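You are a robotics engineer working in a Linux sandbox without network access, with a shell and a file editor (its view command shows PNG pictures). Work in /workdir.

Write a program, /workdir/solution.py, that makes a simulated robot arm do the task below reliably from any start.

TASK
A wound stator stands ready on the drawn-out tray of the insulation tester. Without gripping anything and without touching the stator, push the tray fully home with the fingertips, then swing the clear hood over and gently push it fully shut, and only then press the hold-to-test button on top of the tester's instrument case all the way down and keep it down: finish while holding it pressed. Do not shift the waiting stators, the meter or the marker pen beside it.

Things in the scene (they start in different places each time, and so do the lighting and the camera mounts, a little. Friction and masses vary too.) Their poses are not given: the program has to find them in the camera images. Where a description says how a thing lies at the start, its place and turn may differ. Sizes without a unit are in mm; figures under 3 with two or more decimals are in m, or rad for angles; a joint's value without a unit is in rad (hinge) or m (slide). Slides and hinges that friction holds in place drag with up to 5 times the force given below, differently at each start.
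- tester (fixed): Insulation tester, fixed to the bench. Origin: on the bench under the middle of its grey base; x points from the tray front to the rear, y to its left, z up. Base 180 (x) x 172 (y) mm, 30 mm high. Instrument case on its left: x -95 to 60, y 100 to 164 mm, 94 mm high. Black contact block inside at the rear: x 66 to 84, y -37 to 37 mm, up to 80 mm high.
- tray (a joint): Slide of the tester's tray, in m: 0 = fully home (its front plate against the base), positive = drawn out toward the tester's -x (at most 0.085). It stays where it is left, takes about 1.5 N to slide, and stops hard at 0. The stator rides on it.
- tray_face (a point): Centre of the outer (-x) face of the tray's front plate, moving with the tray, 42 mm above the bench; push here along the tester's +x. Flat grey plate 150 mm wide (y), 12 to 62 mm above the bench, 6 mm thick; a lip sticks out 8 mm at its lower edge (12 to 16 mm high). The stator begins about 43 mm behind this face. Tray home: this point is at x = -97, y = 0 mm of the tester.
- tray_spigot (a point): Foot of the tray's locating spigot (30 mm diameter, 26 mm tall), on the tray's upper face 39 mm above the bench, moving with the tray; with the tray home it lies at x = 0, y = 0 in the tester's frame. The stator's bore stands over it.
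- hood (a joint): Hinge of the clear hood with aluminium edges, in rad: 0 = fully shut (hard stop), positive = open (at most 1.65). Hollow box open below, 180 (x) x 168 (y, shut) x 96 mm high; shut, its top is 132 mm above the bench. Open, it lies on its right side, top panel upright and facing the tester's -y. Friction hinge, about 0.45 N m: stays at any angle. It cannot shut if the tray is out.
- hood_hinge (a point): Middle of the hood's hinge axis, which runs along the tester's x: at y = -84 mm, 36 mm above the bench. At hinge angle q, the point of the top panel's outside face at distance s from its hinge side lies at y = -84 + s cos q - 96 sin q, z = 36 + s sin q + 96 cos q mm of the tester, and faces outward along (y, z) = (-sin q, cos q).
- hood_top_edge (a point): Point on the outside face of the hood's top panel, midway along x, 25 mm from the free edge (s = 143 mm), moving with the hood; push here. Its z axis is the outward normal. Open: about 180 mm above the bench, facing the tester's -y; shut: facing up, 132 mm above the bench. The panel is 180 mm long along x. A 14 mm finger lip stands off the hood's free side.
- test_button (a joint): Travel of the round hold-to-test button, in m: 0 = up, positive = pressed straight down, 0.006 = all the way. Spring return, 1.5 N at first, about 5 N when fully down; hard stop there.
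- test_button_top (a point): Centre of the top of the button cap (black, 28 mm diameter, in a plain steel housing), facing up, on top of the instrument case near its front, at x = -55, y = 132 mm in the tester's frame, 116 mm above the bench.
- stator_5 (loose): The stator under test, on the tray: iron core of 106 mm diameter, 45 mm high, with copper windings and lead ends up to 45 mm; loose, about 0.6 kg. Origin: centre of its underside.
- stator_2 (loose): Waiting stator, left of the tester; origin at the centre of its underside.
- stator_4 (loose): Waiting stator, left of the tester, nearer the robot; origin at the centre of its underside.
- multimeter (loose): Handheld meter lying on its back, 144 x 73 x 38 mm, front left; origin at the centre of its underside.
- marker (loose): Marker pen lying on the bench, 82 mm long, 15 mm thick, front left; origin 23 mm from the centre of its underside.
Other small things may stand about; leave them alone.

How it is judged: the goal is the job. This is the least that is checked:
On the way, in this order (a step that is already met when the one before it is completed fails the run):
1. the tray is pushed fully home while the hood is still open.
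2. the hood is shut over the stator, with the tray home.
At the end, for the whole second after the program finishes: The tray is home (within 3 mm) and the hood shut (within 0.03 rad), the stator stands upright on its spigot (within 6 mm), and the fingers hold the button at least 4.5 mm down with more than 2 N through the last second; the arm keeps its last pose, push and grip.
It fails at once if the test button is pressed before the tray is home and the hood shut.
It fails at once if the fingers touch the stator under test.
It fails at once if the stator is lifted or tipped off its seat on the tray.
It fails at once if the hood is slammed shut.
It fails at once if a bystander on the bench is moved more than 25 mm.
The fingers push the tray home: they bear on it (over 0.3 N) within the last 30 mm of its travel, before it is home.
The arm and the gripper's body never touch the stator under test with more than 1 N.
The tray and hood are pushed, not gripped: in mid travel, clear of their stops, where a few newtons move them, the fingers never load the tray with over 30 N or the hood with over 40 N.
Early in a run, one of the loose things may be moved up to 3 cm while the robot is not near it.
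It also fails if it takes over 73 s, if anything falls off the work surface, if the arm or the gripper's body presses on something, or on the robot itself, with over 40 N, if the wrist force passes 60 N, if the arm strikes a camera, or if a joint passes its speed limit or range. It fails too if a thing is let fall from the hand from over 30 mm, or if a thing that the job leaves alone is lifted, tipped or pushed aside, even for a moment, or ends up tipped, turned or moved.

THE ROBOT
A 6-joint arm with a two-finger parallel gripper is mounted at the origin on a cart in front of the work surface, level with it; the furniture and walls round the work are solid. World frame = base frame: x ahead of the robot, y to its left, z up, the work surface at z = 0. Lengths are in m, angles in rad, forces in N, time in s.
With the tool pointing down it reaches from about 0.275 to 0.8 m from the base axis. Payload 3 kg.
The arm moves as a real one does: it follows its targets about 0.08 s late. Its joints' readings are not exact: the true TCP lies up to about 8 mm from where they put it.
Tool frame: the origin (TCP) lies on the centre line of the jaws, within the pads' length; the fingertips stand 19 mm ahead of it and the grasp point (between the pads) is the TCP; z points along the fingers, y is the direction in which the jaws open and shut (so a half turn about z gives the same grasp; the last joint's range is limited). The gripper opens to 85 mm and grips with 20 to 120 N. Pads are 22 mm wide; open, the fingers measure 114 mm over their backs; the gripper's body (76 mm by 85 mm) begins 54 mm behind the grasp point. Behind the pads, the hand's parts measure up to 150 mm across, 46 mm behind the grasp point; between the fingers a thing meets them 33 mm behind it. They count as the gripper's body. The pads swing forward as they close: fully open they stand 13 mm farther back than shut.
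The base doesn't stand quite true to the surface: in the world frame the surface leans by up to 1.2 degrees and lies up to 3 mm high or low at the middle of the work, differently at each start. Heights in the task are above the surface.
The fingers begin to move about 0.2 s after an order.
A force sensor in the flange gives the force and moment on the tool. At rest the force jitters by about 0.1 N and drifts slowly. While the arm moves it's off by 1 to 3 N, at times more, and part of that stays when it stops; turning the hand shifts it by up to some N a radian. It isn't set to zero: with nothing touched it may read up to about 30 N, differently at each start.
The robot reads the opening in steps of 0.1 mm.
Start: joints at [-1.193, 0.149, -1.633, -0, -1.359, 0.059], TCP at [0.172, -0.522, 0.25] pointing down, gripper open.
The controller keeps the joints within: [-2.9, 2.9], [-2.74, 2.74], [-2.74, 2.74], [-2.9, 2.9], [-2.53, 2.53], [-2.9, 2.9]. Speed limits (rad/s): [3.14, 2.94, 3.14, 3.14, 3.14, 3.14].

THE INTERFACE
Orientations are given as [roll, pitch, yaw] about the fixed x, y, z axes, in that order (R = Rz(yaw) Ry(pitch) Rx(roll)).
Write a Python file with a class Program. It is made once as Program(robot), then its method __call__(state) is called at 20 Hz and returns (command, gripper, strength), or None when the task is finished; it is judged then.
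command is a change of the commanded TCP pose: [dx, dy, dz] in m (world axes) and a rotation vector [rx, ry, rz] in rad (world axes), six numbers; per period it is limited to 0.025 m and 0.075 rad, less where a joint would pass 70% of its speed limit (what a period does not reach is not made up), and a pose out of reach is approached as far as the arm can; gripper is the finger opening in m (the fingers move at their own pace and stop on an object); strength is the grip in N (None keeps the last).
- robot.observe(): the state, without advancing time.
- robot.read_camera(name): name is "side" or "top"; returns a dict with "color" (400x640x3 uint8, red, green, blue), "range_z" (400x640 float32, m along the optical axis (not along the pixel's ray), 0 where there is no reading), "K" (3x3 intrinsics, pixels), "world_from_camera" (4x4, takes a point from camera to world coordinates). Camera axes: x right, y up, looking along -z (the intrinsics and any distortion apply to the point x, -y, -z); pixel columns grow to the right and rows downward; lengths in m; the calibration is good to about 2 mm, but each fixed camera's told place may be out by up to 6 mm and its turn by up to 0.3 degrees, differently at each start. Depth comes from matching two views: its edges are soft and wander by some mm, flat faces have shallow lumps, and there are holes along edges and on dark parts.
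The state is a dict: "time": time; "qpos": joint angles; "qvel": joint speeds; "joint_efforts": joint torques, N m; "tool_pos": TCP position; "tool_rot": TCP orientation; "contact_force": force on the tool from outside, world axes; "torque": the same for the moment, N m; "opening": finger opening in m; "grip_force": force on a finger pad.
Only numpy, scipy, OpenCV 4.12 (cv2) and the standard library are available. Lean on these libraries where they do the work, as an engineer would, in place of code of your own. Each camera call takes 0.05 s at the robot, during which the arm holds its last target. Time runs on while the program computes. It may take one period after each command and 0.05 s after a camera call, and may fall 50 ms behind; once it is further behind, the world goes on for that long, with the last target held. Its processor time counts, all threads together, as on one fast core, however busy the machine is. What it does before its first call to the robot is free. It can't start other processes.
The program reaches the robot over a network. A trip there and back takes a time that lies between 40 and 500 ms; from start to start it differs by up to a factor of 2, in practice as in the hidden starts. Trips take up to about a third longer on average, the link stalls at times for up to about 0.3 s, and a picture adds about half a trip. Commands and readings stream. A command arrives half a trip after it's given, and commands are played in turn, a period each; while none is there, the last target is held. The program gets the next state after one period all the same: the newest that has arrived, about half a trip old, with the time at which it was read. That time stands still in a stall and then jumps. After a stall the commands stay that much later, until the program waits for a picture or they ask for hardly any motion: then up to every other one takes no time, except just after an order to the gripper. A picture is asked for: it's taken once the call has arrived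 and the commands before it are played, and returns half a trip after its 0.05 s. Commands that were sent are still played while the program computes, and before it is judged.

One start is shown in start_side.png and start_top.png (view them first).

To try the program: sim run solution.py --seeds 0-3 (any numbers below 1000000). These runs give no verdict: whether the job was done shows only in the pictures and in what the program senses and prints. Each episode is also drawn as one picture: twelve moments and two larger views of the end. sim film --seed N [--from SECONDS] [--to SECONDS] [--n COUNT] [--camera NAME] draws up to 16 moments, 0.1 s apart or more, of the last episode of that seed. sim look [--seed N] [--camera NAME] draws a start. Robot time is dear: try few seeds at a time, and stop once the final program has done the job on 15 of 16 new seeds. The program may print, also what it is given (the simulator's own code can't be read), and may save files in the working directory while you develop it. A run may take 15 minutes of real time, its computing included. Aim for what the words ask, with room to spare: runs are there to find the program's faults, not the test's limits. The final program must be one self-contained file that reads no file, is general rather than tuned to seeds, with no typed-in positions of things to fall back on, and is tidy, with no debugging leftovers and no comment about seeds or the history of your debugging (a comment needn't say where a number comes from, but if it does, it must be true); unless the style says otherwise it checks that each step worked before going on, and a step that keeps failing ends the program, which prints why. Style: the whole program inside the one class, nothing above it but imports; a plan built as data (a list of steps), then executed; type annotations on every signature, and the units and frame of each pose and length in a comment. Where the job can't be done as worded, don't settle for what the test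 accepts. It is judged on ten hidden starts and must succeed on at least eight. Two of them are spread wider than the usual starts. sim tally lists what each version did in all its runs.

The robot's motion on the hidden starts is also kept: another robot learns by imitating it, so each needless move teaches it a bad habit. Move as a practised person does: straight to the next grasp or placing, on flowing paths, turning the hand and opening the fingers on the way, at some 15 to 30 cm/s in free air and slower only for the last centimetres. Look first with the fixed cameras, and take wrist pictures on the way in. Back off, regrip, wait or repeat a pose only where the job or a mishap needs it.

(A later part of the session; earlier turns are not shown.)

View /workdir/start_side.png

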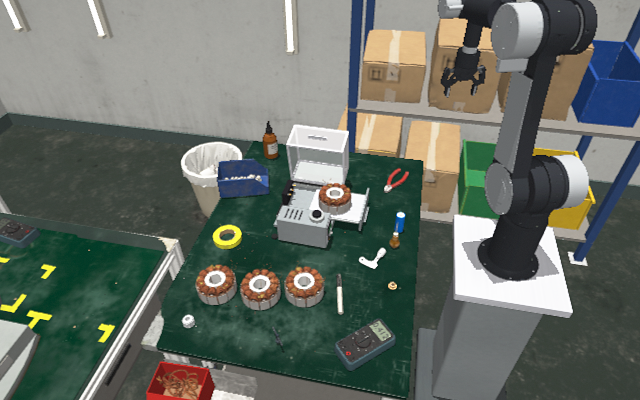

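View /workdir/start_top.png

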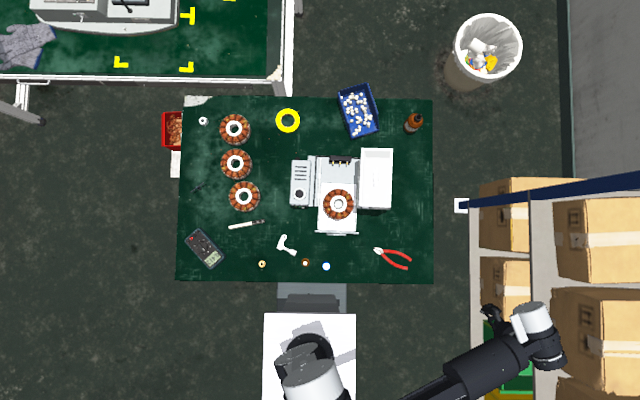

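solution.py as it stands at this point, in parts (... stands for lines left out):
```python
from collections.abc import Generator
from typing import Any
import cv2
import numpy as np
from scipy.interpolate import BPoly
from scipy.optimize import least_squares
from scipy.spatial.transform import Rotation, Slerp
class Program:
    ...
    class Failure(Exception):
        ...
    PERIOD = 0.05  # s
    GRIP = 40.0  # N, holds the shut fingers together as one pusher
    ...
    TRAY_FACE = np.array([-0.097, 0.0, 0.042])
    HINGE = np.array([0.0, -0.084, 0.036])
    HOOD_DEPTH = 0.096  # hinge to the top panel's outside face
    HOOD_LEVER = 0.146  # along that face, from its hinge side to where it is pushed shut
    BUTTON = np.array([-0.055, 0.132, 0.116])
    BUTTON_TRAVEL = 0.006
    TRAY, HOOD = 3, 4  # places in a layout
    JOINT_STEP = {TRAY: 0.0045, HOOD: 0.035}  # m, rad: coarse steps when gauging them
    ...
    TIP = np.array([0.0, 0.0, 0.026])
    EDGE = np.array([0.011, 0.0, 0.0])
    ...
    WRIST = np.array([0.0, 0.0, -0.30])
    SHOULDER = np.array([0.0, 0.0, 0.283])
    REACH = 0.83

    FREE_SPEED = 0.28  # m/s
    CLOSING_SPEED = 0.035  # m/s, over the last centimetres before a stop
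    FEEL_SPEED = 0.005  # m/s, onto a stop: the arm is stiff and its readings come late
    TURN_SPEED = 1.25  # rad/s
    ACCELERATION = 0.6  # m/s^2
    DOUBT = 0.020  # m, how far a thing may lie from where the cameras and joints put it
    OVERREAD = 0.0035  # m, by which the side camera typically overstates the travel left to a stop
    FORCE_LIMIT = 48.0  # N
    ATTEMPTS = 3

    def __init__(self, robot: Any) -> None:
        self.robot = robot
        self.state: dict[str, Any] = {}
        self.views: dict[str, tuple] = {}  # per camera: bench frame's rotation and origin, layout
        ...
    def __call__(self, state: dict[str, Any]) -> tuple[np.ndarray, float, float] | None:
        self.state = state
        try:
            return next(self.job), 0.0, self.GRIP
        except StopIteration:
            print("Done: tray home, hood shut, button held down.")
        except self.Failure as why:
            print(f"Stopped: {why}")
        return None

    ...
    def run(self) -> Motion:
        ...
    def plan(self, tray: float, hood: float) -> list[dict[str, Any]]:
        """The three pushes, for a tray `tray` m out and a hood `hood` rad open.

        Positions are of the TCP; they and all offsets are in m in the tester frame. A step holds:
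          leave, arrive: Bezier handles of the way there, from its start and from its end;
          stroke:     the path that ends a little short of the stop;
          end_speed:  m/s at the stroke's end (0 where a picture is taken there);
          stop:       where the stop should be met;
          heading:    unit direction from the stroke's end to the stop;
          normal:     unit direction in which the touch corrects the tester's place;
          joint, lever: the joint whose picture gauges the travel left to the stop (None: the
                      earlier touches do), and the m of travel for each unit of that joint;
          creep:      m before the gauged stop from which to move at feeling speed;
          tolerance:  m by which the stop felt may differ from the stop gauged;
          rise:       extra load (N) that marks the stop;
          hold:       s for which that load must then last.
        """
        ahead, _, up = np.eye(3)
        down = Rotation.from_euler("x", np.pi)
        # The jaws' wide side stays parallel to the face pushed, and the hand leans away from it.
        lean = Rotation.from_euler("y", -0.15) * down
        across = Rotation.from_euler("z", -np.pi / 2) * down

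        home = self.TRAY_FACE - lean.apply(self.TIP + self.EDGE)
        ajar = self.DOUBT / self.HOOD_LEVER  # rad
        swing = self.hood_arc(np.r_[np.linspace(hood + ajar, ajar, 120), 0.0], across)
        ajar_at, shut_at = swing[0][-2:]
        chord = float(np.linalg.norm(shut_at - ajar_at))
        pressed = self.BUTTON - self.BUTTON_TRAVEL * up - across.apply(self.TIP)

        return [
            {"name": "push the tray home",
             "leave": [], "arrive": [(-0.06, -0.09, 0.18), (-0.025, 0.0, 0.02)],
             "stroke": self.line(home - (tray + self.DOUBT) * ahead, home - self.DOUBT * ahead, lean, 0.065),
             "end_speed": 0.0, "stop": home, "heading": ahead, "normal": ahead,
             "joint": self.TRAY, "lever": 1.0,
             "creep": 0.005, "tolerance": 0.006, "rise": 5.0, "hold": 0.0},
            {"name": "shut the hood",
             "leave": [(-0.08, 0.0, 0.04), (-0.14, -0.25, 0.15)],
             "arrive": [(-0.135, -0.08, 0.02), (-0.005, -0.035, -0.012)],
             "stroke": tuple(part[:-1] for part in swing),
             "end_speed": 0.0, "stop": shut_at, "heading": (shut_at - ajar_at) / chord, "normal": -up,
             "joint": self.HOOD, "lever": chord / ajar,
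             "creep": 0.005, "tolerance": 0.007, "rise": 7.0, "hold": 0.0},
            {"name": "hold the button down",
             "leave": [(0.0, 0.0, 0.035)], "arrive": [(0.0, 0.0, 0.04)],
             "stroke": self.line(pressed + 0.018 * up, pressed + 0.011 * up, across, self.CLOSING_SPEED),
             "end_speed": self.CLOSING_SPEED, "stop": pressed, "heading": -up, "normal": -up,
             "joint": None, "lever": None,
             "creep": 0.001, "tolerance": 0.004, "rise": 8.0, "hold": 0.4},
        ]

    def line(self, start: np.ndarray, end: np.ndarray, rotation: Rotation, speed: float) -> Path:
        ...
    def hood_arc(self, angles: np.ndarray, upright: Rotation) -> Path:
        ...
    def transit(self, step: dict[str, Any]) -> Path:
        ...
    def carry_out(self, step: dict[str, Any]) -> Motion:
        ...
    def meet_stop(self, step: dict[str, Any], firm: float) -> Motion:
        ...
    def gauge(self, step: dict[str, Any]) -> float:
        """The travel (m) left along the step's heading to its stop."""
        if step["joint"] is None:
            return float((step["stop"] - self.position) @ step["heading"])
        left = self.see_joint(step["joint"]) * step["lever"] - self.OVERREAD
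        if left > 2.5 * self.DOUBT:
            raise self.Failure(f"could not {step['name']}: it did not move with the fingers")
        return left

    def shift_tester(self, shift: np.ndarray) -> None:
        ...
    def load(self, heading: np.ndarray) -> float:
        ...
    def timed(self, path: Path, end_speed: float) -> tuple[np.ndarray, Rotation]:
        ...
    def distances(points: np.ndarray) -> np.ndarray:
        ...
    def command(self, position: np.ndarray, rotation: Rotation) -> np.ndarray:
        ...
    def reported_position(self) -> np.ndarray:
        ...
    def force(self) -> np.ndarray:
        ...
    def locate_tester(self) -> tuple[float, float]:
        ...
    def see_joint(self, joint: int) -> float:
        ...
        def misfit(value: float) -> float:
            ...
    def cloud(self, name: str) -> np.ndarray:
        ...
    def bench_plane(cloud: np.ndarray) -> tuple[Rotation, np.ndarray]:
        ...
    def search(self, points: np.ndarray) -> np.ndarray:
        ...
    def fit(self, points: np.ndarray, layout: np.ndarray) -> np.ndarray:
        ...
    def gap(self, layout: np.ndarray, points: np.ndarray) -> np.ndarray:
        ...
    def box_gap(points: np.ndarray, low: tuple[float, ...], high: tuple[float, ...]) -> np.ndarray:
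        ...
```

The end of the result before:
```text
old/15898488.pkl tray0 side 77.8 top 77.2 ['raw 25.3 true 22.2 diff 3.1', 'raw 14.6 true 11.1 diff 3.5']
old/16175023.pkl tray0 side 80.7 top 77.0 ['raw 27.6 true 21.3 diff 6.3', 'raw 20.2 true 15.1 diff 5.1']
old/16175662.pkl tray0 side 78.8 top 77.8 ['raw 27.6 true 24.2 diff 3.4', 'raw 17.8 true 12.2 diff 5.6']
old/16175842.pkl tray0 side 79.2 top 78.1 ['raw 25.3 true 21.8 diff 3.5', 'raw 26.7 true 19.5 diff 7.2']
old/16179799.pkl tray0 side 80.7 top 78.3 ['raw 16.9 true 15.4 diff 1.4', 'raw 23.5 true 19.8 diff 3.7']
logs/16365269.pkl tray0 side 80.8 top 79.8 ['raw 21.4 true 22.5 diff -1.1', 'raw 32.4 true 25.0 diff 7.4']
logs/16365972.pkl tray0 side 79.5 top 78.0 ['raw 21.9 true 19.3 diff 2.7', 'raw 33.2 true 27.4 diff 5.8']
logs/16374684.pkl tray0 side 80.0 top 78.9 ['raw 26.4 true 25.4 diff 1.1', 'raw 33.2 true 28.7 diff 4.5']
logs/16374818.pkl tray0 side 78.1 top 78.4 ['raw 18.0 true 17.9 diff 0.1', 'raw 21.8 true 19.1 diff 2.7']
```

```bash
cd /workdir; cat > ed.py <<'E'
s=open('solution.py').read()
def rep(a,b):
    global s
    assert a in s,a
    s=s.replace(a,b)
rep('''    OVERREAD = 0.0035  # m, by which the side camera typically overstates the travel left to a stop
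''','')
rep('self.OVERREAD','step["overread"]')
rep('''          joint, lever: the joint whose picture gauges the travel left to the stop (None: the
                      earlier touches do), and the m of travel for each unit of that joint;
''','''          joint:      the joint whose picture gauges the travel left (None: earlier touches do);
          lever:      m of travel for each unit of that joint;
          overread:   m by which that picture typically overstates the travel;
''')
rep('"lever": 1.0,','"lever": 1.0, "overread": 0.002,')
rep('"lever": chord / ajar,','"lever": chord / ajar, "overread": 0.005,')
rep('"joint": None, "lever": None,','"joint": None,')
rep('"creep": 0.005, "tolerance": 0.007','"creep": 0.004, "tolerance": 0.007')
rep('"leave": [(0.0, 0.0, 0.035)], "arrive": [(0.0, 0.0, 0.04)]','"leave": [(0.0, 0.0, 0.02), (0.0, 0.0, 0.03)], "arrive": [(0.0, 0.0, 0.04)]')
rep('''        print("Done''' if 0 else '''"Done: tray home''','''"Done: tray home''')
open('solution.py','w').write(s)
E
python3 ed.py; cat solution.py; sim run solution.py --seeds 100-107
```

```text
from collections.abc import Generator
from typing import Any

import cv2
import numpy as np
from scipy.interpolate import BPoly
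from scipy.optimize import least_squares
from scipy.spatial.transform import Rotation, Slerp


class Program:
    """Push the tester's tray home, swing its hood shut, then hold its test button down.

    Units are m, rad, N and s throughout. Frames:
      world:  the robot's base frame.
      bench:  the world frame levelled onto the bench as one camera sees it.
      tester: on the bench under the middle of the base; x to the rear, y left, z up.
      tool:   at the TCP; z along the fingers, y across the jaws.
    A "layout" is [x, y (m), yaw (rad) of the tester in a bench frame, tray (m), hood (rad)].
    A "path" is (TCP positions, tool rotations, speed caps in m/s), in the tester frame.
    """

    Motion = Generator[np.ndarray, None, Any]  # yields one pose change (m, rad; world) a period
    Path = tuple[np.ndarray, Rotation, np.ndarray]

    class Failure(Exception):
        """The job cannot go on; the message says why."""

    PERIOD = 0.05  # s
    GRIP = 40.0  # N, holds the shut fingers together as one pusher

    # The tester (m, tester frame, tray home and hood shut).
    TRAY_FACE = np.array([-0.097, 0.0, 0.042])
    HINGE = np.array([0.0, -0.084, 0.036])
    HOOD_DEPTH = 0.096  # hinge to the top panel's outside face
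    HOOD_LEVER = 0.146  # along that face, from its hinge side to where it is pushed shut
    BUTTON = np.array([-0.055, 0.132, 0.116])
    BUTTON_TRAVEL = 0.006
    TRAY, HOOD = 3, 4  # places in a layout
    JOINT_STEP = {TRAY: 0.0045, HOOD: 0.035}  # m, rad: coarse steps when gauging them

    # The shut fingertips (m, tool frame): their middle, as measured by touch from the reported
    # TCP, and the offset from it to a pad edge.
    TIP = np.array([0.0, 0.0, 0.026])
    EDGE = np.array([0.011, 0.0, 0.0])

    # The arm (m): the wrist in the tool frame, the shoulder in the world frame, and the most
    # that is asked for between them.
    WRIST = np.array([0.0, 0.0, -0.30])
    SHOULDER = np.array([0.0, 0.0, 0.283])
    REACH = 0.83

    FREE_SPEED = 0.28  # m/s
    CLOSING_SPEED = 0.035  # m/s, over the last centimetres before a stop
    FEEL_SPEED = 0.005  # m/s, onto a stop: the arm is stiff and its readings come late
    TURN_SPEED = 1.25  # rad/s
    ACCELERATION = 0.6  # m/s^2
    DOUBT = 0.020  # m, how far a thing may lie from where the cameras and joints put it
    FORCE_LIMIT = 48.0  # N
    ATTEMPTS = 3

    def __init__(self, robot: Any) -> None:
        self.robot = robot
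        self.state: dict[str, Any] = {}
        self.views: dict[str, tuple] = {}  # per camera: bench frame's rotation and origin, layout
        self.origin = np.zeros(3)  # of the tester (m, world frame), once located
        self.turn = Rotation.identity()  # world from tester
        self.position = np.zeros(3)  # commanded TCP (m, tester frame)
        self.rotation = Rotation.identity()  # commanded, tester from tool
        self.zero = np.zeros(3)  # force reading with nothing touched (N, tester axes)
        self.job = self.run()

    def __call__(self, state: dict[str, Any]) -> tuple[np.ndarray, float, float] | None:
        self.state = state
        try:
            return next(self.job), 0.0, self.GRIP
        except StopIteration:
            print("Done: tray home, hood shut, button held down.")
        except self.Failure as why:
            print(f"Stopped: {why}")
        return None

    # ------------------------------------------------------------------ plan

    def run(self) -> Motion:
        """Look, build the plan, then carry it out step by step."""
        tray, hood = self.locate_tester()
        self.position = self.reported_position()
        self.rotation = self.turn.inv() * Rotation.from_euler("xyz", self.state["tool_rot"])
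        self.zero = self.force()
        for step in self.plan(tray, hood):
            yield from self.carry_out(step)

    def plan(self, tray: float, hood: float) -> list[dict[str, Any]]:
        """The three pushes, for a tray `tray` m out and a hood `hood` rad open.

        Positions are of the TCP; they and all offsets are in m in the tester frame. A step holds:
          leave, arrive: Bezier handles of the way there, from its start and from its end;
          stroke:     the path that ends a little short of the stop;
          end_speed:  m/s at the stroke's end (0 where a picture is taken there);
          stop:       where the stop should be met;
          heading:    unit direction from the stroke's end to the stop;
          normal:     unit direction in which the touch corrects the tester's place;
          joint:      the joint whose picture gauges the travel left (None: earlier touches do);
          lever:      m of travel for each unit of that joint;
          overread:   m by which that picture typically overstates the travel;
          creep:      m before the gauged stop from which to move at feeling speed;
          tolerance:  m by which the stop felt may differ from the stop gauged;
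          rise:       extra load (N) that marks the stop;
          hold:       s for which that load must then last.
        """
        ahead, _, up = np.eye(3)
        down = Rotation.from_euler("x", np.pi)
        # The jaws' wide side stays parallel to the face pushed, and the hand leans away from it.
        lean = Rotation.from_euler("y", -0.15) * down
        across = Rotation.from_euler("z", -np.pi / 2) * down

        home = self.TRAY_FACE - lean.apply(self.TIP + self.EDGE)
        ajar = self.DOUBT / self.HOOD_LEVER  # rad
        swing = self.hood_arc(np.r_[np.linspace(hood + ajar, ajar, 120), 0.0], across)
        ajar_at, shut_at = swing[0][-2:]
        chord = float(np.linalg.norm(shut_at - ajar_at))
        pressed = self.BUTTON - self.BUTTON_TRAVEL * up - across.apply(self.TIP)

        return [
            {"name": "push the tray home",
             "leave": [], "arrive": [(-0.06, -0.09, 0.18), (-0.025, 0.0, 0.02)],
             "stroke": self.line(home - (tray + self.DOUBT) * ahead, home - self.DOUBT * ahead, lean, 0.065),
             "end_speed": 0.0, "stop": home, "heading": ahead, "normal": ahead,
             "joint": self.TRAY, "lever": 1.0, "overread": 0.002,
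             "creep": 0.005, "tolerance": 0.006, "rise": 5.0, "hold": 0.0},
            {"name": "shut the hood",
             "leave": [(-0.08, 0.0, 0.04), (-0.14, -0.25, 0.15)],
             "arrive": [(-0.135, -0.08, 0.02), (-0.005, -0.035, -0.012)],
             "stroke": tuple(part[:-1] for part in swing),
             "end_speed": 0.0, "stop": shut_at, "heading": (shut_at - ajar_at) / chord, "normal": -up,
             "joint": self.HOOD, "lever": chord / ajar, "overread": 0.005,
             "creep": 0.004, "tolerance": 0.007, "rise": 7.0, "hold": 0.0},
            {"name": "hold the button down",
             "leave": [(0.0, 0.0, 0.02), (0.0, 0.0, 0.03)], "arrive": [(0.0, 0.0, 0.04)],
             "stroke": self.line(pressed + 0.018 * up, pressed + 0.011 * up, across, self.CLOSING_SPEED),
             "end_speed": self.CLOSING_SPEED, "stop": pressed, "heading": -up, "normal": -up,
             "joint": None,
             "creep": 0.001, "tolerance": 0.004, "rise": 8.0, "hold": 0.4},
        ]

    def line(self, start: np.ndarray, end: np.ndarray, rotation: Rotation, speed: float) -> Path:
        """A straight TCP path (m, tester frame) that eases from `speed` (m/s) to closing speed."""
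        points = np.linspace(start, end, 60)
        speeds = np.interp(np.linalg.norm(points - end, axis=1), [0.004, 0.02], [self.CLOSING_SPEED, speed])
        return points, Rotation.concatenate([rotation] * len(points)), speeds

    def hood_arc(self, angles: np.ndarray, upright: Rotation) -> Path:
        """The path that keeps a fingertip edge on the hood's top panel at falling angles (rad)."""
        # The edge (m from the hinge side) drifts toward the free side, so its friction helps to shut.
        s = self.HOOD_LEVER - 0.014 * angles
        y = s * np.cos(angles) - self.HOOD_DEPTH * np.sin(angles)
        z = s * np.sin(angles) + self.HOOD_DEPTH * np.cos(angles)
        # The hand leans away from the open panel. The farther off that is, the nearer its front
        # end it is pushed and the more the hand leans toward the robot, to stay within reach.
        for x, lean in np.linspace((-0.045, 0.0), (-0.07, 0.36), 9):  # m; rad for each rad of the hood
            rotations = Rotation.from_euler("yx", np.c_[-lean * angles, 0.05 + 0.4 * angles]) * upright
            points = self.HINGE + np.c_[np.full_like(y, x), y, z] - rotations.apply(self.TIP - self.EDGE)
            wrists = self.origin + self.turn.apply(points + rotations.apply(self.WRIST))
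            if np.linalg.norm(wrists - self.SHOULDER, axis=1).max() < self.REACH:
                break
        speeds = np.minimum(np.interp(angles, [0.17, 0.5], [self.CLOSING_SPEED, 0.15]),
                            np.interp(angles[0] - angles, [0.25, 0.45], [0.07, 0.15]))
        return points, rotations, speeds

    def transit(self, step: dict[str, Any]) -> Path:
        """A Bezier curve from the commanded pose to the step's stroke, turning on the way."""
        end, turned = step["stroke"][0][0], step["stroke"][1][0]
        controls = np.array([self.position, *(self.position + np.array(o) for o in step["leave"]),
                             *(end + np.array(o) for o in step["arrive"]), end])
        u = np.linspace(0.0, 1.0, 200, endpoint=False)
        points = BPoly(controls[:, None], [0.0, 1.0])(u)
        along = self.distances(points)
        turning = np.cumsum(np.interp(along / along[-1], [0.05, 0.2, 0.85, 1.0], [0.0, 1.0, 1.0, 0.0])
                            * np.gradient(along))
        rotations = Slerp([0.0, turning[-1]], Rotation.concatenate([self.rotation, turned]))(turning)
        return points, rotations, np.full(len(u), self.FREE_SPEED)

    # ---------------------------------------------------------------- motion

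    def carry_out(self, step: dict[str, Any]) -> Motion:
        """Flow into the stroke, then close on the stop until it is felt where it was gauged."""
        points, rotations, caps = zip(self.transit(step), step["stroke"])
        path = (np.vstack(points), Rotation.concatenate(rotations), np.concatenate(caps))
        loads = []
        for position, rotation in zip(*self.timed(path, step["end_speed"])):
            yield self.command(position, rotation)
            loads.append(self.load(step["heading"]))
        drag = float(np.median(loads[-6:]))
        for attempt in range(self.ATTEMPTS):
            fault = yield from self.meet_stop(step, drag + step["rise"] * (1.0 + 0.6 * attempt))
            if not fault:
                normal = step["normal"]
                error = float((self.reported_position() - step["stop"]) @ normal)  # m
                self.shift_tester(error * normal)
                print(f"Step done: {step['name']} (stop {1000 * error:+.1f} mm from the plan, "
                      f"pressed with {self.load(step['heading']) - drag:.0f} N).")
                return
            print(f"Trying to {step['name']}: {fault}.")
        raise self.Failure(f"could not {step['name']}: {fault}")

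    def meet_stop(self, step: dict[str, Any], firm: float) -> Motion:
        """Push on until the load reaches `firm` (N); return what was wrong, or "" at the stop."""
        heading, tolerance = step["heading"], step["tolerance"]
        left = self.gauge(step)  # m
        start, travel, last_time = self.position, 0.0, None
        while self.load(heading) < firm:
            if travel > left + 2 * tolerance:
                return "no stop was felt"
            if self.state["time"] != last_time:  # hold still while the link is stalled
                last_time = self.state["time"]
                speed = np.clip(8.0 * (left - step["creep"] - travel), self.FEEL_SPEED, self.CLOSING_SPEED)
                travel += speed * self.PERIOD
            yield self.command(start + travel * heading, self.rotation)
        for _ in range(round(step["hold"] / self.PERIOD)):
            yield self.command(self.position, self.rotation)
        miss = (self.reported_position() - start) @ heading - left  # m
        if abs(miss) > tolerance:
            return f"the hand stopped {1000 * miss:+.0f} mm from the stop"
        if self.load(heading) < firm - 1.0:
            return "the push did not last"
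        return ""

    def gauge(self, step: dict[str, Any]) -> float:
        """The travel (m) left along the step's heading to its stop."""
        if step["joint"] is None:
            return float((step["stop"] - self.position) @ step["heading"])
        left = self.see_joint(step["joint"]) * step["lever"] - step["overread"]
        if left > 2.5 * self.DOUBT:
            raise self.Failure(f"could not {step['name']}: it did not move with the fingers")
        return left

    def shift_tester(self, shift: np.ndarray) -> None:
        """Move the tester's estimated place by `shift` (m, tester axes); the arm stays put."""
        self.origin = self.origin + self.turn.apply(shift)
        self.position = self.position - shift

    def load(self, heading: np.ndarray) -> float:
        """The force (N, sensor offset included) that resists motion along a tester-frame heading."""
        return float(-self.force() @ heading)

    def timed(self, path: Path, end_speed: float) -> tuple[np.ndarray, Rotation]:
        """Sample a path once a period: from rest to `end_speed` (m/s), within the limits."""
        points, rotations, caps = path
        along = self.distances(points)
        gaps = np.diff(along)
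        heading = np.diff(points, axis=0) / gaps[:, None]
        bend = np.r_[0.0, np.linalg.norm(np.diff(heading, axis=0), axis=1) / gaps[1:], 0.0]
        twist = np.r_[0.0, (rotations[1:] * rotations[:-1].inv()).magnitude() / gaps]
        speed = np.min([caps, np.sqrt(1.5 * self.ACCELERATION / (bend + 1e-9)),
                        self.TURN_SPEED / (twist + 1e-9)], axis=0).clip(min=self.FEEL_SPEED)
        speed[0], speed[-1] = 0.0, end_speed
        reach = 2 * self.ACCELERATION * np.abs(along[:, None] - along)
        speed = np.sqrt(np.min(speed**2 + reach, axis=1))
        times = np.r_[0.0, np.cumsum(2 * gaps / (speed[1:] + speed[:-1]))]
        ticks = np.linspace(0.0, times[-1], int(times[-1] / self.PERIOD) + 2)[1:]
        return (np.column_stack([np.interp(ticks, times, axis) for axis in points.T]),
                Slerp(times, rotations)(ticks))

    @staticmethod
    def distances(points: np.ndarray) -> np.ndarray:
        """Distance (m) along a polyline at each of its points."""
        return np.r_[0.0, np.cumsum(np.linalg.norm(np.diff(points, axis=0), axis=1))]

    def command(self, position: np.ndarray, rotation: Rotation) -> np.ndarray:
        """The pose change (m, rad; world axes) that moves the target to a tester-frame pose."""
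        if np.linalg.norm(self.force() - self.zero) > self.FORCE_LIMIT:
            raise self.Failure("the hand met too much force")
        change = self.turn.apply([position - self.position, (rotation * self.rotation.inv()).as_rotvec()])
        self.position, self.rotation = position, rotation
        return change.ravel()

    def reported_position(self) -> np.ndarray:
        """The TCP as the joints report it (m, tester frame)."""
        return self.turn.inv().apply(self.state["tool_pos"] - self.origin)

    def force(self) -> np.ndarray:
        """The flange sensor's reading, offset included (N, tester axes)."""
        return self.turn.inv().apply(self.state["contact_force"])

    # ------------------------------------------------------------ perception

    def locate_tester(self) -> tuple[float, float]:
        """Set the tester's world pose from both cameras; return the tray (m) and hood (rad)."""
        clouds = {name: self.cloud(name) for name in ("top", "side")}
        origins, turns, joints = [], [], []
        layout = None
        for name, cloud in clouds.items():
            level, offset = self.bench_plane(cloud)
            points = level.inv().apply(cloud - offset)
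            layout = self.fit(points, self.search(points) if layout is None else layout)
            self.views[name] = (level, offset, layout)
            origins.append(level.apply([*layout[:2], 0.0]) + offset)
            turns.append(level * Rotation.from_euler("z", layout[2]))
            joints.append(layout[3:])
        if np.linalg.norm(origins[0] - origins[1]) > 0.03 or (turns[0] * turns[1].inv()).magnitude() > 0.08:
            raise self.Failure("the two cameras disagree about where the tester is")
        self.origin = np.mean(origins, axis=0)
        self.turn = Rotation.concatenate(turns).mean()
        tray, hood = np.mean(joints, axis=0)
        return float(tray), float(hood)

    def see_joint(self, joint: int) -> float:
        """Measure the tray (m) or the hood (rad) with the side camera."""
        level, offset, layout = self.views["side"]
        points = level.inv().apply(self.cloud("side") - offset)
        self.state = self.robot.observe()
        points = points[(points[:, 2] > 0.045) & (np.linalg.norm(points[:, :2] - layout[:2], axis=1) < 0.2)]
        points = points[::2]

        def misfit(value: float) -> float:
            layout[joint] = value
            return float(np.minimum(self.gap(layout, points) ** 2, 0.005**2).sum())

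        step = self.JOINT_STEP[joint]
        best = min(step * np.arange(-2, 20), key=misfit)
        layout[joint] = min(best + step * np.linspace(-1.0, 1.0, 17), key=misfit)
        return float(layout[joint])

    def cloud(self, name: str) -> np.ndarray:
        """Take a picture; return its points on and above the bench (m, world frame)."""
        picture = self.robot.read_camera(name)
        depth, k, pose = picture["range_z"], picture["K"], picture["world_from_camera"]
        rows, columns = np.nonzero(depth)
        rays = np.c_[(columns - k[0, 2]) / k[0, 0], (k[1, 2] - rows) / k[1, 1], -np.ones(len(rows))]
        points = (rays * depth[rows, columns, None]) @ pose[:3, :3].T + pose[:3, 3]
        return points[np.all((points > (0.2, -0.55, -0.04)) & (points < (1.0, 0.55, 0.3)), axis=1)]

    @staticmethod
    def bench_plane(cloud: np.ndarray) -> tuple[Rotation, np.ndarray]:
        """The bench frame's rotation and origin (m) in the world frame."""
        sample = cloud[::5]
        terms = np.c_[sample[:, :2], np.ones(len(sample))]
        plane = np.array([0.0, 0.0, np.median(sample[:, 2])])
        for band in (0.02, 0.01, 0.006, 0.004, 0.004):  # m
            flat = np.abs(terms @ plane - sample[:, 2]) < band
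            plane = np.linalg.lstsq(terms[flat], sample[flat, 2], rcond=None)[0]
        level = Rotation.align_vectors([[-plane[0], -plane[1], 1.0]], [[0.0, 0.0, 1.0]])[0]
        return level, np.array([0.0, 0.0, plane[2]])

    def search(self, points: np.ndarray) -> np.ndarray:
        """A rough layout, from matching the tester's height map to points (m, bench frame)."""
        cell, half = 0.006, 38  # m; cells from the template's middle to its edge
        corner = points[:, :2].min(axis=0)  # m
        cells = ((points[:, :2] - corner) / cell).astype(int)
        heights = np.zeros(cells.max(axis=0) + 1, np.float32)
        np.maximum.at(heights, tuple(cells.T), points[:, 2].astype(np.float32))
        heights = cv2.morphologyEx(heights, cv2.MORPH_CLOSE, np.ones((3, 3), np.uint8))
        heights = np.pad(np.sqrt(heights), half)
        template = np.zeros((2 * half + 1,) * 2, np.float32)
        x, y = (np.indices(template.shape) - half) * cell
        for x0, x1, y0, y1, height in (  # m, tester frame
                (-0.090, 0.090, -0.086, 0.086, 0.030),  # base
                (-0.175, 0.000, -0.070, 0.070, 0.039),  # tray, drawn out
                (-0.120, -0.030, -0.045, 0.045, 0.080),  # stator
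                (-0.095, 0.060, 0.100, 0.164, 0.094),  # instrument case
                (-0.090, 0.090, -0.180, -0.084, 0.204)):  # hood, open
            template[(x > x0) & (x < x1) & (y > y0) & (y < y1)] = np.sqrt(height)
        matches = []
        for yaw in np.arange(-1.2, 1.21, 0.06):
            spin = cv2.getRotationMatrix2D((half, half), np.degrees(yaw), 1.0)
            scores = cv2.matchTemplate(heights, cv2.warpAffine(template, spin, template.shape),
                                       cv2.TM_CCOEFF_NORMED)
            _, score, _, (column, row) = cv2.minMaxLoc(scores)
            matches.append((score, *(corner + cell * np.array([row + 0.5, column + 0.5])), yaw))
        score, *pose = max(matches)
        if score < 0.65:
            raise self.Failure("no tester with an open hood in the top camera's picture")
        return np.array([*pose, 0.075, np.pi / 2])

    def fit(self, points: np.ndarray, layout: np.ndarray) -> np.ndarray:
        """Refine a layout so that the tester's surfaces pass through points (m, bench frame)."""
        points = points[(points[:, 2] > 0.015) & (np.linalg.norm(points[:, :2] - layout[:2], axis=1) < 0.25)]
        for band, count in ((0.02, 700), (0.008, 2000)):  # m from the model; points used
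            near = points[np.abs(self.gap(layout, points)) < band]
            layout = least_squares(self.gap, layout, args=(near[::max(1, len(near) // count)],),
                                   loss="soft_l1", f_scale=0.002, x_scale=[1, 1, 8, 1, 8],
                                   xtol=2e-4, max_nfev=15).x
        return layout

    def gap(self, layout: np.ndarray, points: np.ndarray) -> np.ndarray:
        """Signed distance (m) from points (m, bench frame) to the tester's surfaces."""
        fixed = (points - [*layout[:2], 0.0]) @ Rotation.from_euler("z", layout[2]).as_matrix()
        tray = fixed + [layout[3], 0.0, 0.0]
        hood = (fixed - self.HINGE) @ Rotation.from_euler("x", layout[4]).as_matrix()
        stator = np.c_[np.hypot(tray[:, 0], tray[:, 1]), tray[:, 2]]  # radius, height
        return np.min([  # corners in m
            self.box_gap(fixed, (-0.090, -0.086, 0.0), (0.090, 0.086, 0.030)),  # base
            self.box_gap(fixed, (-0.095, 0.100, 0.0), (0.060, 0.164, 0.094)),  # instrument case
            self.box_gap(fixed, (0.066, -0.037, 0.0), (0.084, 0.037, 0.080)),  # contact block
            self.box_gap(tray, (-0.097, -0.075, 0.012), (-0.091, 0.075, 0.062)),  # front plate
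            self.box_gap(tray, (-0.091, -0.065, 0.033), (0.060, 0.065, 0.039)),  # tray
            self.box_gap(stator, (0.020, 0.039), (0.053, 0.084)),
            np.abs(self.box_gap(hood, (-0.0885, 0.0015, 0.0), (0.0885, 0.1665, 0.0945))) - 0.0015,
        ], axis=0)

    @staticmethod
    def box_gap(points: np.ndarray, low: tuple[float, ...], high: tuple[float, ...]) -> np.ndarray:
        """Signed distance (m) from points to a box with the given corners (m, same frame)."""
        beyond = np.array([np.maximum(a - axis, axis - b) for axis, a, b in zip(points.T, low, high)])
        return np.sqrt((np.maximum(beyond, 0.0) ** 2).sum(axis=0)) + np.minimum(beyond.max(axis=0), 0.0)
seed 100: ran (17.21 s, 0.11 s of it while the program computed)
  peaks (forces smoothed over 0.04 s; joint_speed as a share of its limit): {'wrist_N': 21.15, 'joint_speed': 0.36}
  printed:
    Step done: push the tray home (stop +1.5 mm from the plan, pressed with 6 N).
    Step done: shut the hood (stop -1.9 mm from the plan, pressed with 9 N).
    Step done: hold the button down (stop +0.9 mm from the plan, pressed with 14 N).
    Done: tray home, hood shut, button held down.
seed 101: ran (17.82 s, 0.24 s of it while the program computed)
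  peaks (forces smoothed over 0.04 s; joint_speed as a share of its limit): {'wrist_N': 17.28, 'joint_speed': 0.36}
  printed:
    Step done: push the tray home (stop +1.7 mm from the plan, pressed with 6 N).
    Step done: shut the hood (stop +0.9 mm from the plan, pressed with 7 N).
    Step done: hold the button down (stop +0.9 mm from the plan, pressed with 13 N).
    Done: tray home, hood shut, button held down.
seed 102: ran (17.91 s, 0.16 s of it while the program computed)
  peaks (forces smoothed over 0.04 s; joint_speed as a share of its limit): {'wrist_N': 16.96, 'joint_speed': 0.37}
  printed:
    Step done: push the tray home (stop -0.2 mm from the plan, pressed with 6 N).
    Step done: shut the hood (stop +4.7 mm from the plan, pressed with 7 N).
    Step done: hold the button down (stop +1.0 mm from the plan, pressed with 14 N).
    Done: tray home, hood shut, button held down.
seed 103: ran (18.22 s, 0.07 s of it while the program computed)
  peaks (forces smoothed over 0.04 s; joint_speed as a share of its limit): {'wrist_N': 19.9, 'joint_speed': 0.42}
  printed:
    Step done: push the tray home (stop +2.5 mm from the plan, pressed with 6 N).
    Step done: shut the hood (stop +0.4 mm from the plan, pressed with 7 N).
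    Step done: hold the button down (stop +1.7 mm from the plan, pressed with 17 N).
    Done: tray home, hood shut, button held down.
seed 104: ran (17.43 s, 0.13 s of it while the program computed)
  peaks (forces smoothed over 0.04 s; joint_speed as a share of its limit): {'wrist_N': 19.12, 'joint_speed': 0.36}
  printed:
    Step done: push the tray home (stop +10.2 mm from the plan, pressed with 6 N).
    Step done: shut the hood (stop +1.0 mm from the plan, pressed with 8 N).
    Step done: hold the button down (stop +0.9 mm from the plan, pressed with 12 N).
    Done: tray home, hood shut, button held down.
seed 105: ran (19.09 s, 0.24 s of it while the program computed)
  peaks (forces smoothed over 0.04 s; joint_speed as a share of its limit): {'wrist_N': 18.93, 'joint_speed': 0.41}
  printed:
    Step done: push the tray home (stop +1.0 mm from the plan, pressed with 6 N).
    Step done: shut the hood (stop +1.0 mm from the plan, pressed with 8 N).
    Step done: hold the button down (stop +1.4 mm from the plan, pressed with 16 N).
    Done: tray home, hood shut, button held down.
seed 106: ran (17.81 s, 0.13 s of it while the program computed)
  peaks (forces smoothed over 0.04 s; joint_speed as a share of its limit): {'wrist_N': 19.55, 'joint_speed': 0.38}
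  printed:
    Step done: push the tray home (stop +3.1 mm from the plan, pressed with 6 N).
    Step done: shut the hood (stop +0.3 mm from the plan, pressed with 8 N).
    Step done: hold the button down (stop +1.0 mm from the plan, pressed with 14 N).
    Done: tray home, hood shut, button held down.
seed 107: ran (17.38 s, 0.25 s of it while the program computed)
  peaks (forces smoothed over 0.04 s; joint_speed as a share of its limit): {'wrist_N': 16.67, 'joint_speed': 0.46}
  printed:
    Step done: push the tray home (stop +0.6 mm from the plan, pressed with 5 N).
    Step done: shut the hood (stop -0.8 mm from the plan, pressed with 8 N).
    Step done: hold the button down (stop +1.2 mm from the plan, pressed with 13 N).
    Done: tray home, hood shut, button held down.
seed 100 drawn, picture: /workdir/pics/film_26_100.png
seed 101 drawn, picture: /workdir/pics/film_26_101.png
seed 102 drawn, picture: /workdir/pics/film_26_102.png
seed 103 drawn, picture: /workdir/pics/film_26_103.png
seed 104 drawn, picture: /workdir/pics/film_26_104.png
seed 105 drawn, picture: /workdir/pics/film_26_105.png
seed 106 drawn, picture: /workdir/pics/film_26_106.png
seed 107 drawn, picture: /workdir/pics/film_26_107.png
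8 run
```

```bash
cd /workdir; sim run solution.py --seeds 108-115 | grep -v drawn; sim tally; python3 - <<'E'
import cv2,glob,numpy as np
T=[]
for s in range(100,116):
    im=cv2.imread(glob.glob(f'pics/film_*_{s}.png')[0]);h=im.shape[0]
    c=cv2.resize(im[h-385:h-135,760:1030],(480,444),interpolation=cv2.INTER_CUBIC);c=cv2.convertScaleAbs(c,alpha=1.4);cv2.putText(c,str(s),(5,20),0,.7,(0,255,255),2);T.append(c)
cv2.imwrite('t.png',np.vstack([np.hstack(T[i:i+4]) for i in range(0,16,4)]))
E
sim film --seed 104 --from 2.5 --to 16 --n 16 --camera top
```

View /workdir/t.png

View /workdir/pics/film_26_104.png

```text
seed 108: ran (17.37 s, 0.25 s of it while the program computed)
  peaks (forces smoothed over 0.04 s; joint_speed as a share of its limit): {'wrist_N': 20.27, 'joint_speed': 0.39}
  printed:
    Step done: push the tray home (stop -0.5 mm from the plan, pressed with 6 N).
    Step done: shut the hood (stop -1.7 mm from the plan, pressed with 12 N).
    Step done: hold the button down (stop +1.1 mm from the plan, pressed with 16 N).
    Done: tray home, hood shut, button held down.
seed 109: ran (18.42 s, 0.22 s of it while the program computed)
  peaks (forces smoothed over 0.04 s; joint_speed as a share of its limit): {'wrist_N': 18.97, 'joint_speed': 0.37}
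  printed:
    Step done: push the tray home (stop +6.1 mm from the plan, pressed with 7 N).
    Step done: shut the hood (stop -2.2 mm from the plan, pressed with 9 N).
    Step done: hold the button down (stop +0.9 mm from the plan, pressed with 11 N).
    Done: tray home, hood shut, button held down.
seed 110: ran (18.34 s, 0.25 s of it while the program computed)
  peaks (forces smoothed over 0.04 s; joint_speed as a share of its limit): {'wrist_N': 18.45, 'joint_speed': 0.43}
  printed:
    Step done: push the tray home (stop +7.7 mm from the plan, pressed with 5 N).
    Step done: shut the hood (stop +7.1 mm from the plan, pressed with 12 N).
    Step done: hold the button down (stop +1.0 mm from the plan, pressed with 17 N).
    Done: tray home, hood shut, button held down.
seed 111: ran (18.41 s, 0.28 s of it while the program computed)
  peaks (forces smoothed over 0.04 s; joint_speed as a share of its limit): {'wrist_N': 21.88, 'joint_speed': 0.42}
  printed:
    Step done: push the tray home (stop +1.2 mm from the plan, pressed with 6 N).
    Step done: shut the hood (stop +0.2 mm from the plan, pressed with 7 N).
    Step done: hold the button down (stop +1.3 mm from the plan, pressed with 17 N).
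    Done: tray home, hood shut, button held down.
seed 112: ran (18.22 s, 0.08 s of it while the program computed)
  peaks (forces smoothed over 0.04 s; joint_speed as a share of its limit): {'wrist_N': 17.38, 'joint_speed': 0.31}
  printed:
    Step done: push the tray home (stop +3.7 mm from the plan, pressed with 7 N).
    Step done: shut the hood (stop +5.8 mm from the plan, pressed with 7 N).
    Step done: hold the button down (stop +0.9 mm from the plan, pressed with 15 N).
    Done: tray home, hood shut, button held down.
seed 113: ran (17.47 s, 0.13 s of it while the program computed)
  peaks (forces smoothed over 0.04 s; joint_speed as a share of its limit): {'wrist_N': 21.74, 'joint_speed': 0.45}
  printed:
    Step done: push the tray home (stop -4.4 mm from the plan, pressed with 5 N).
    Step done: shut the hood (stop +1.4 mm from the plan, pressed with 10 N).
    Step done: hold the button down (stop +1.5 mm from the plan, pressed with 18 N).
    Done: tray home, hood shut, button held down.
seed 114: ran (18.09 s, 0.2 s of it while the program computed)
  peaks (forces smoothed over 0.04 s; joint_speed as a share of its limit): {'wrist_N': 20.02, 'joint_speed': 0.44}
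  printed:
    Step done: push the tray home (stop +7.7 mm from the plan, pressed with 6 N).
    Step done: shut the hood (stop +2.7 mm from the plan, pressed with 8 N).
    Step done: hold the button down (stop +1.5 mm from the plan, pressed with 15 N).
    Done: tray home, hood shut, button held down.
seed 115: ran (17.58 s, 0.3 s of it while the program computed)
  peaks (forces smoothed over 0.04 s; joint_speed as a share of its limit): {'wrist_N': 21.67, 'joint_speed': 0.4}
  printed:
    Step done: push the tray home (stop +4.2 mm from the plan, pressed with 9 N).
    Step done: shut the hood (stop -1.9 mm from the plan, pressed with 10 N).
    Step done: hold the button down (stop +1.1 mm from the plan, pressed with 15 N).
    Done: tray home, hood shut, button held down.
8 run
version 1, cap.py: 8 runs, on seeds 0-7; peak wrist force 0 N, highest fall 0 mm, largest shift of a thing to be left alone 0 mm
version 2, dev.py: 1 runs, on seeds 0; peak wrist force 42 N, highest fall 0 mm, largest shift of a thing to be left alone 0 mm
version 3, dev.py: 1 runs, on seeds 1; peak wrist force 18 N, highest fall 0 mm, largest shift of a thing to be left alone 0 mm
version 4, dev.py: 4 runs, on seeds 2-5; peak wrist force 23 N, highest fall 0 mm, largest shift of a thing to be left alone 0 mm
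version 5, dev.py: 4 runs, on seeds 6-9; peak wrist force 21 N, highest fall 0 mm, largest shift of a thing to be left alone 0 mm
version 6, solution.py as it stands: 16 runs, on seeds 100-115; peak wrist force 22 N, highest fall 0 mm, largest shift of a thing to be left alone 0 mm
picture: /workdir/pics/part_0_104.png
```

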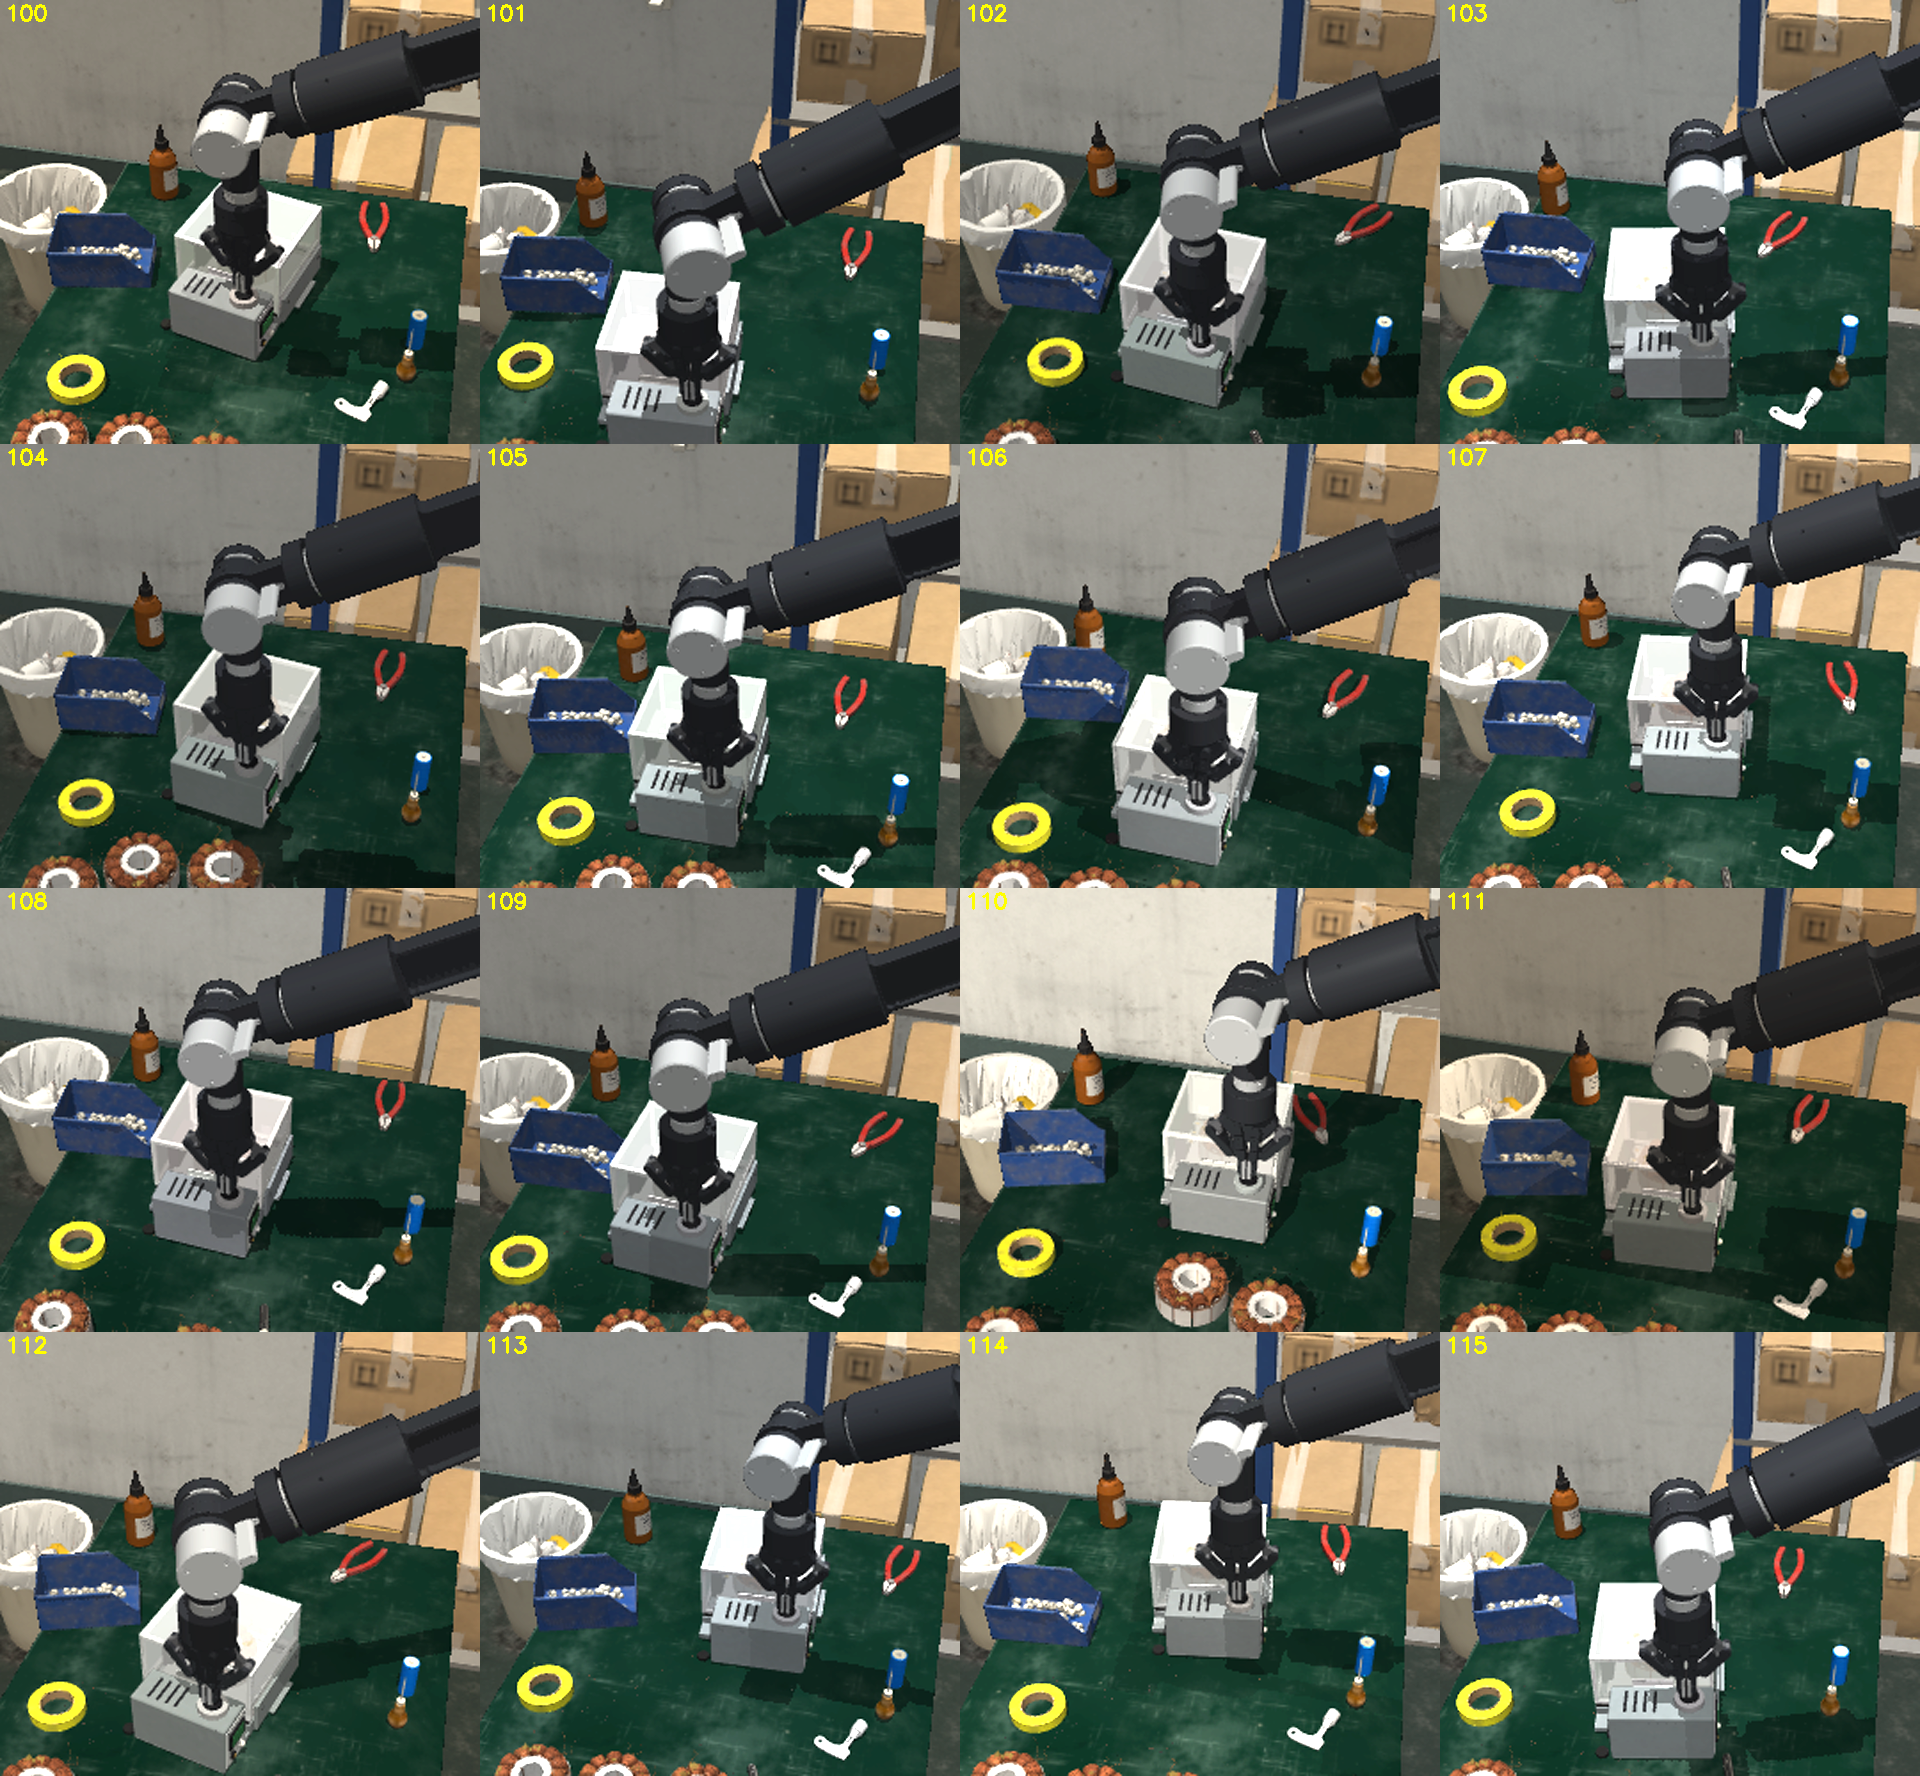

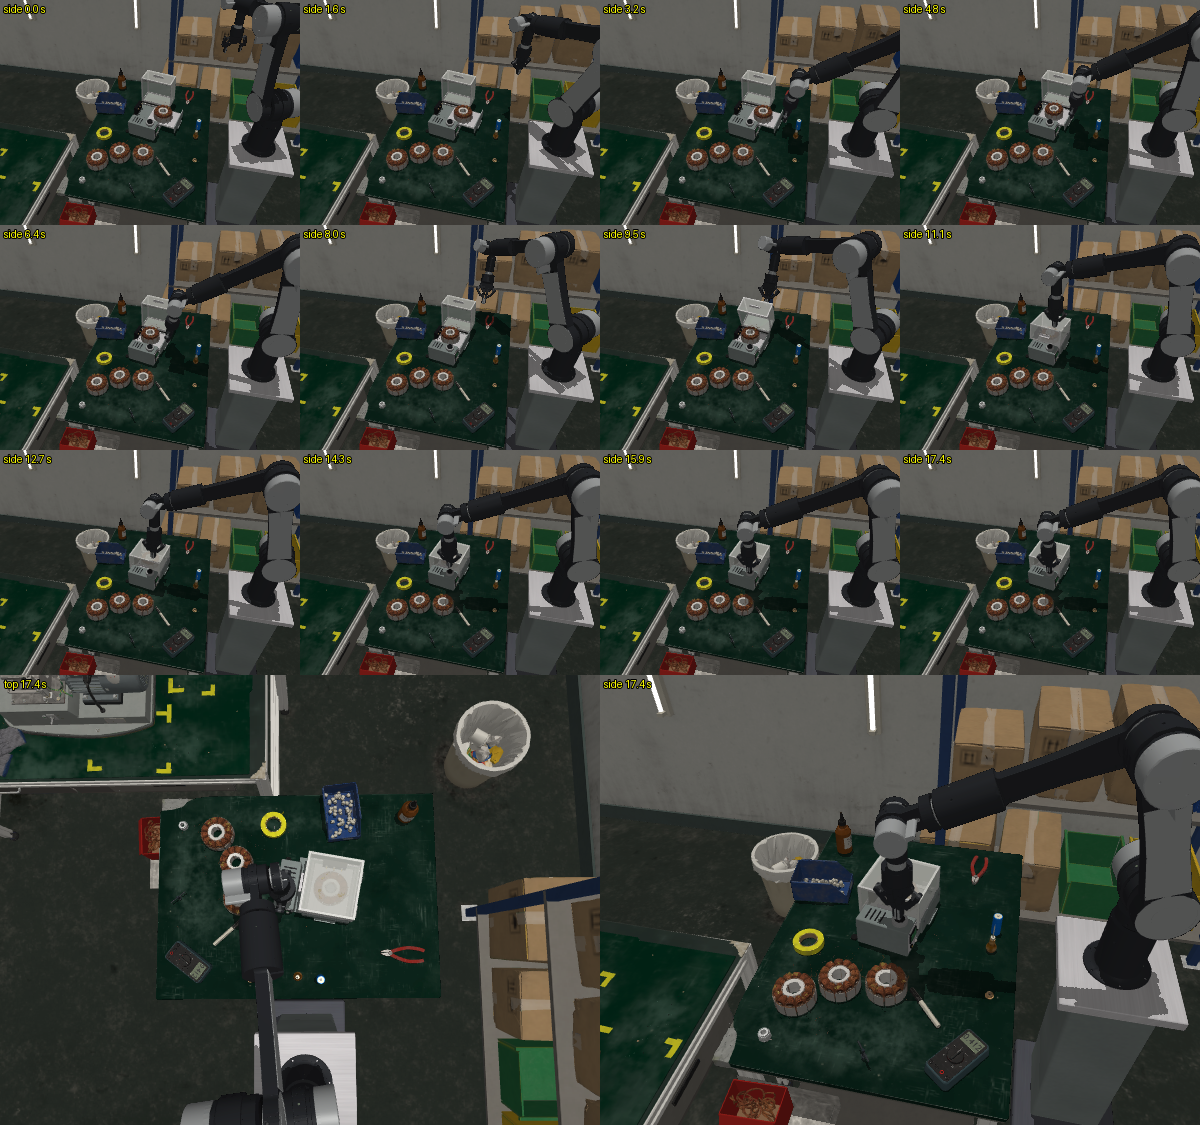

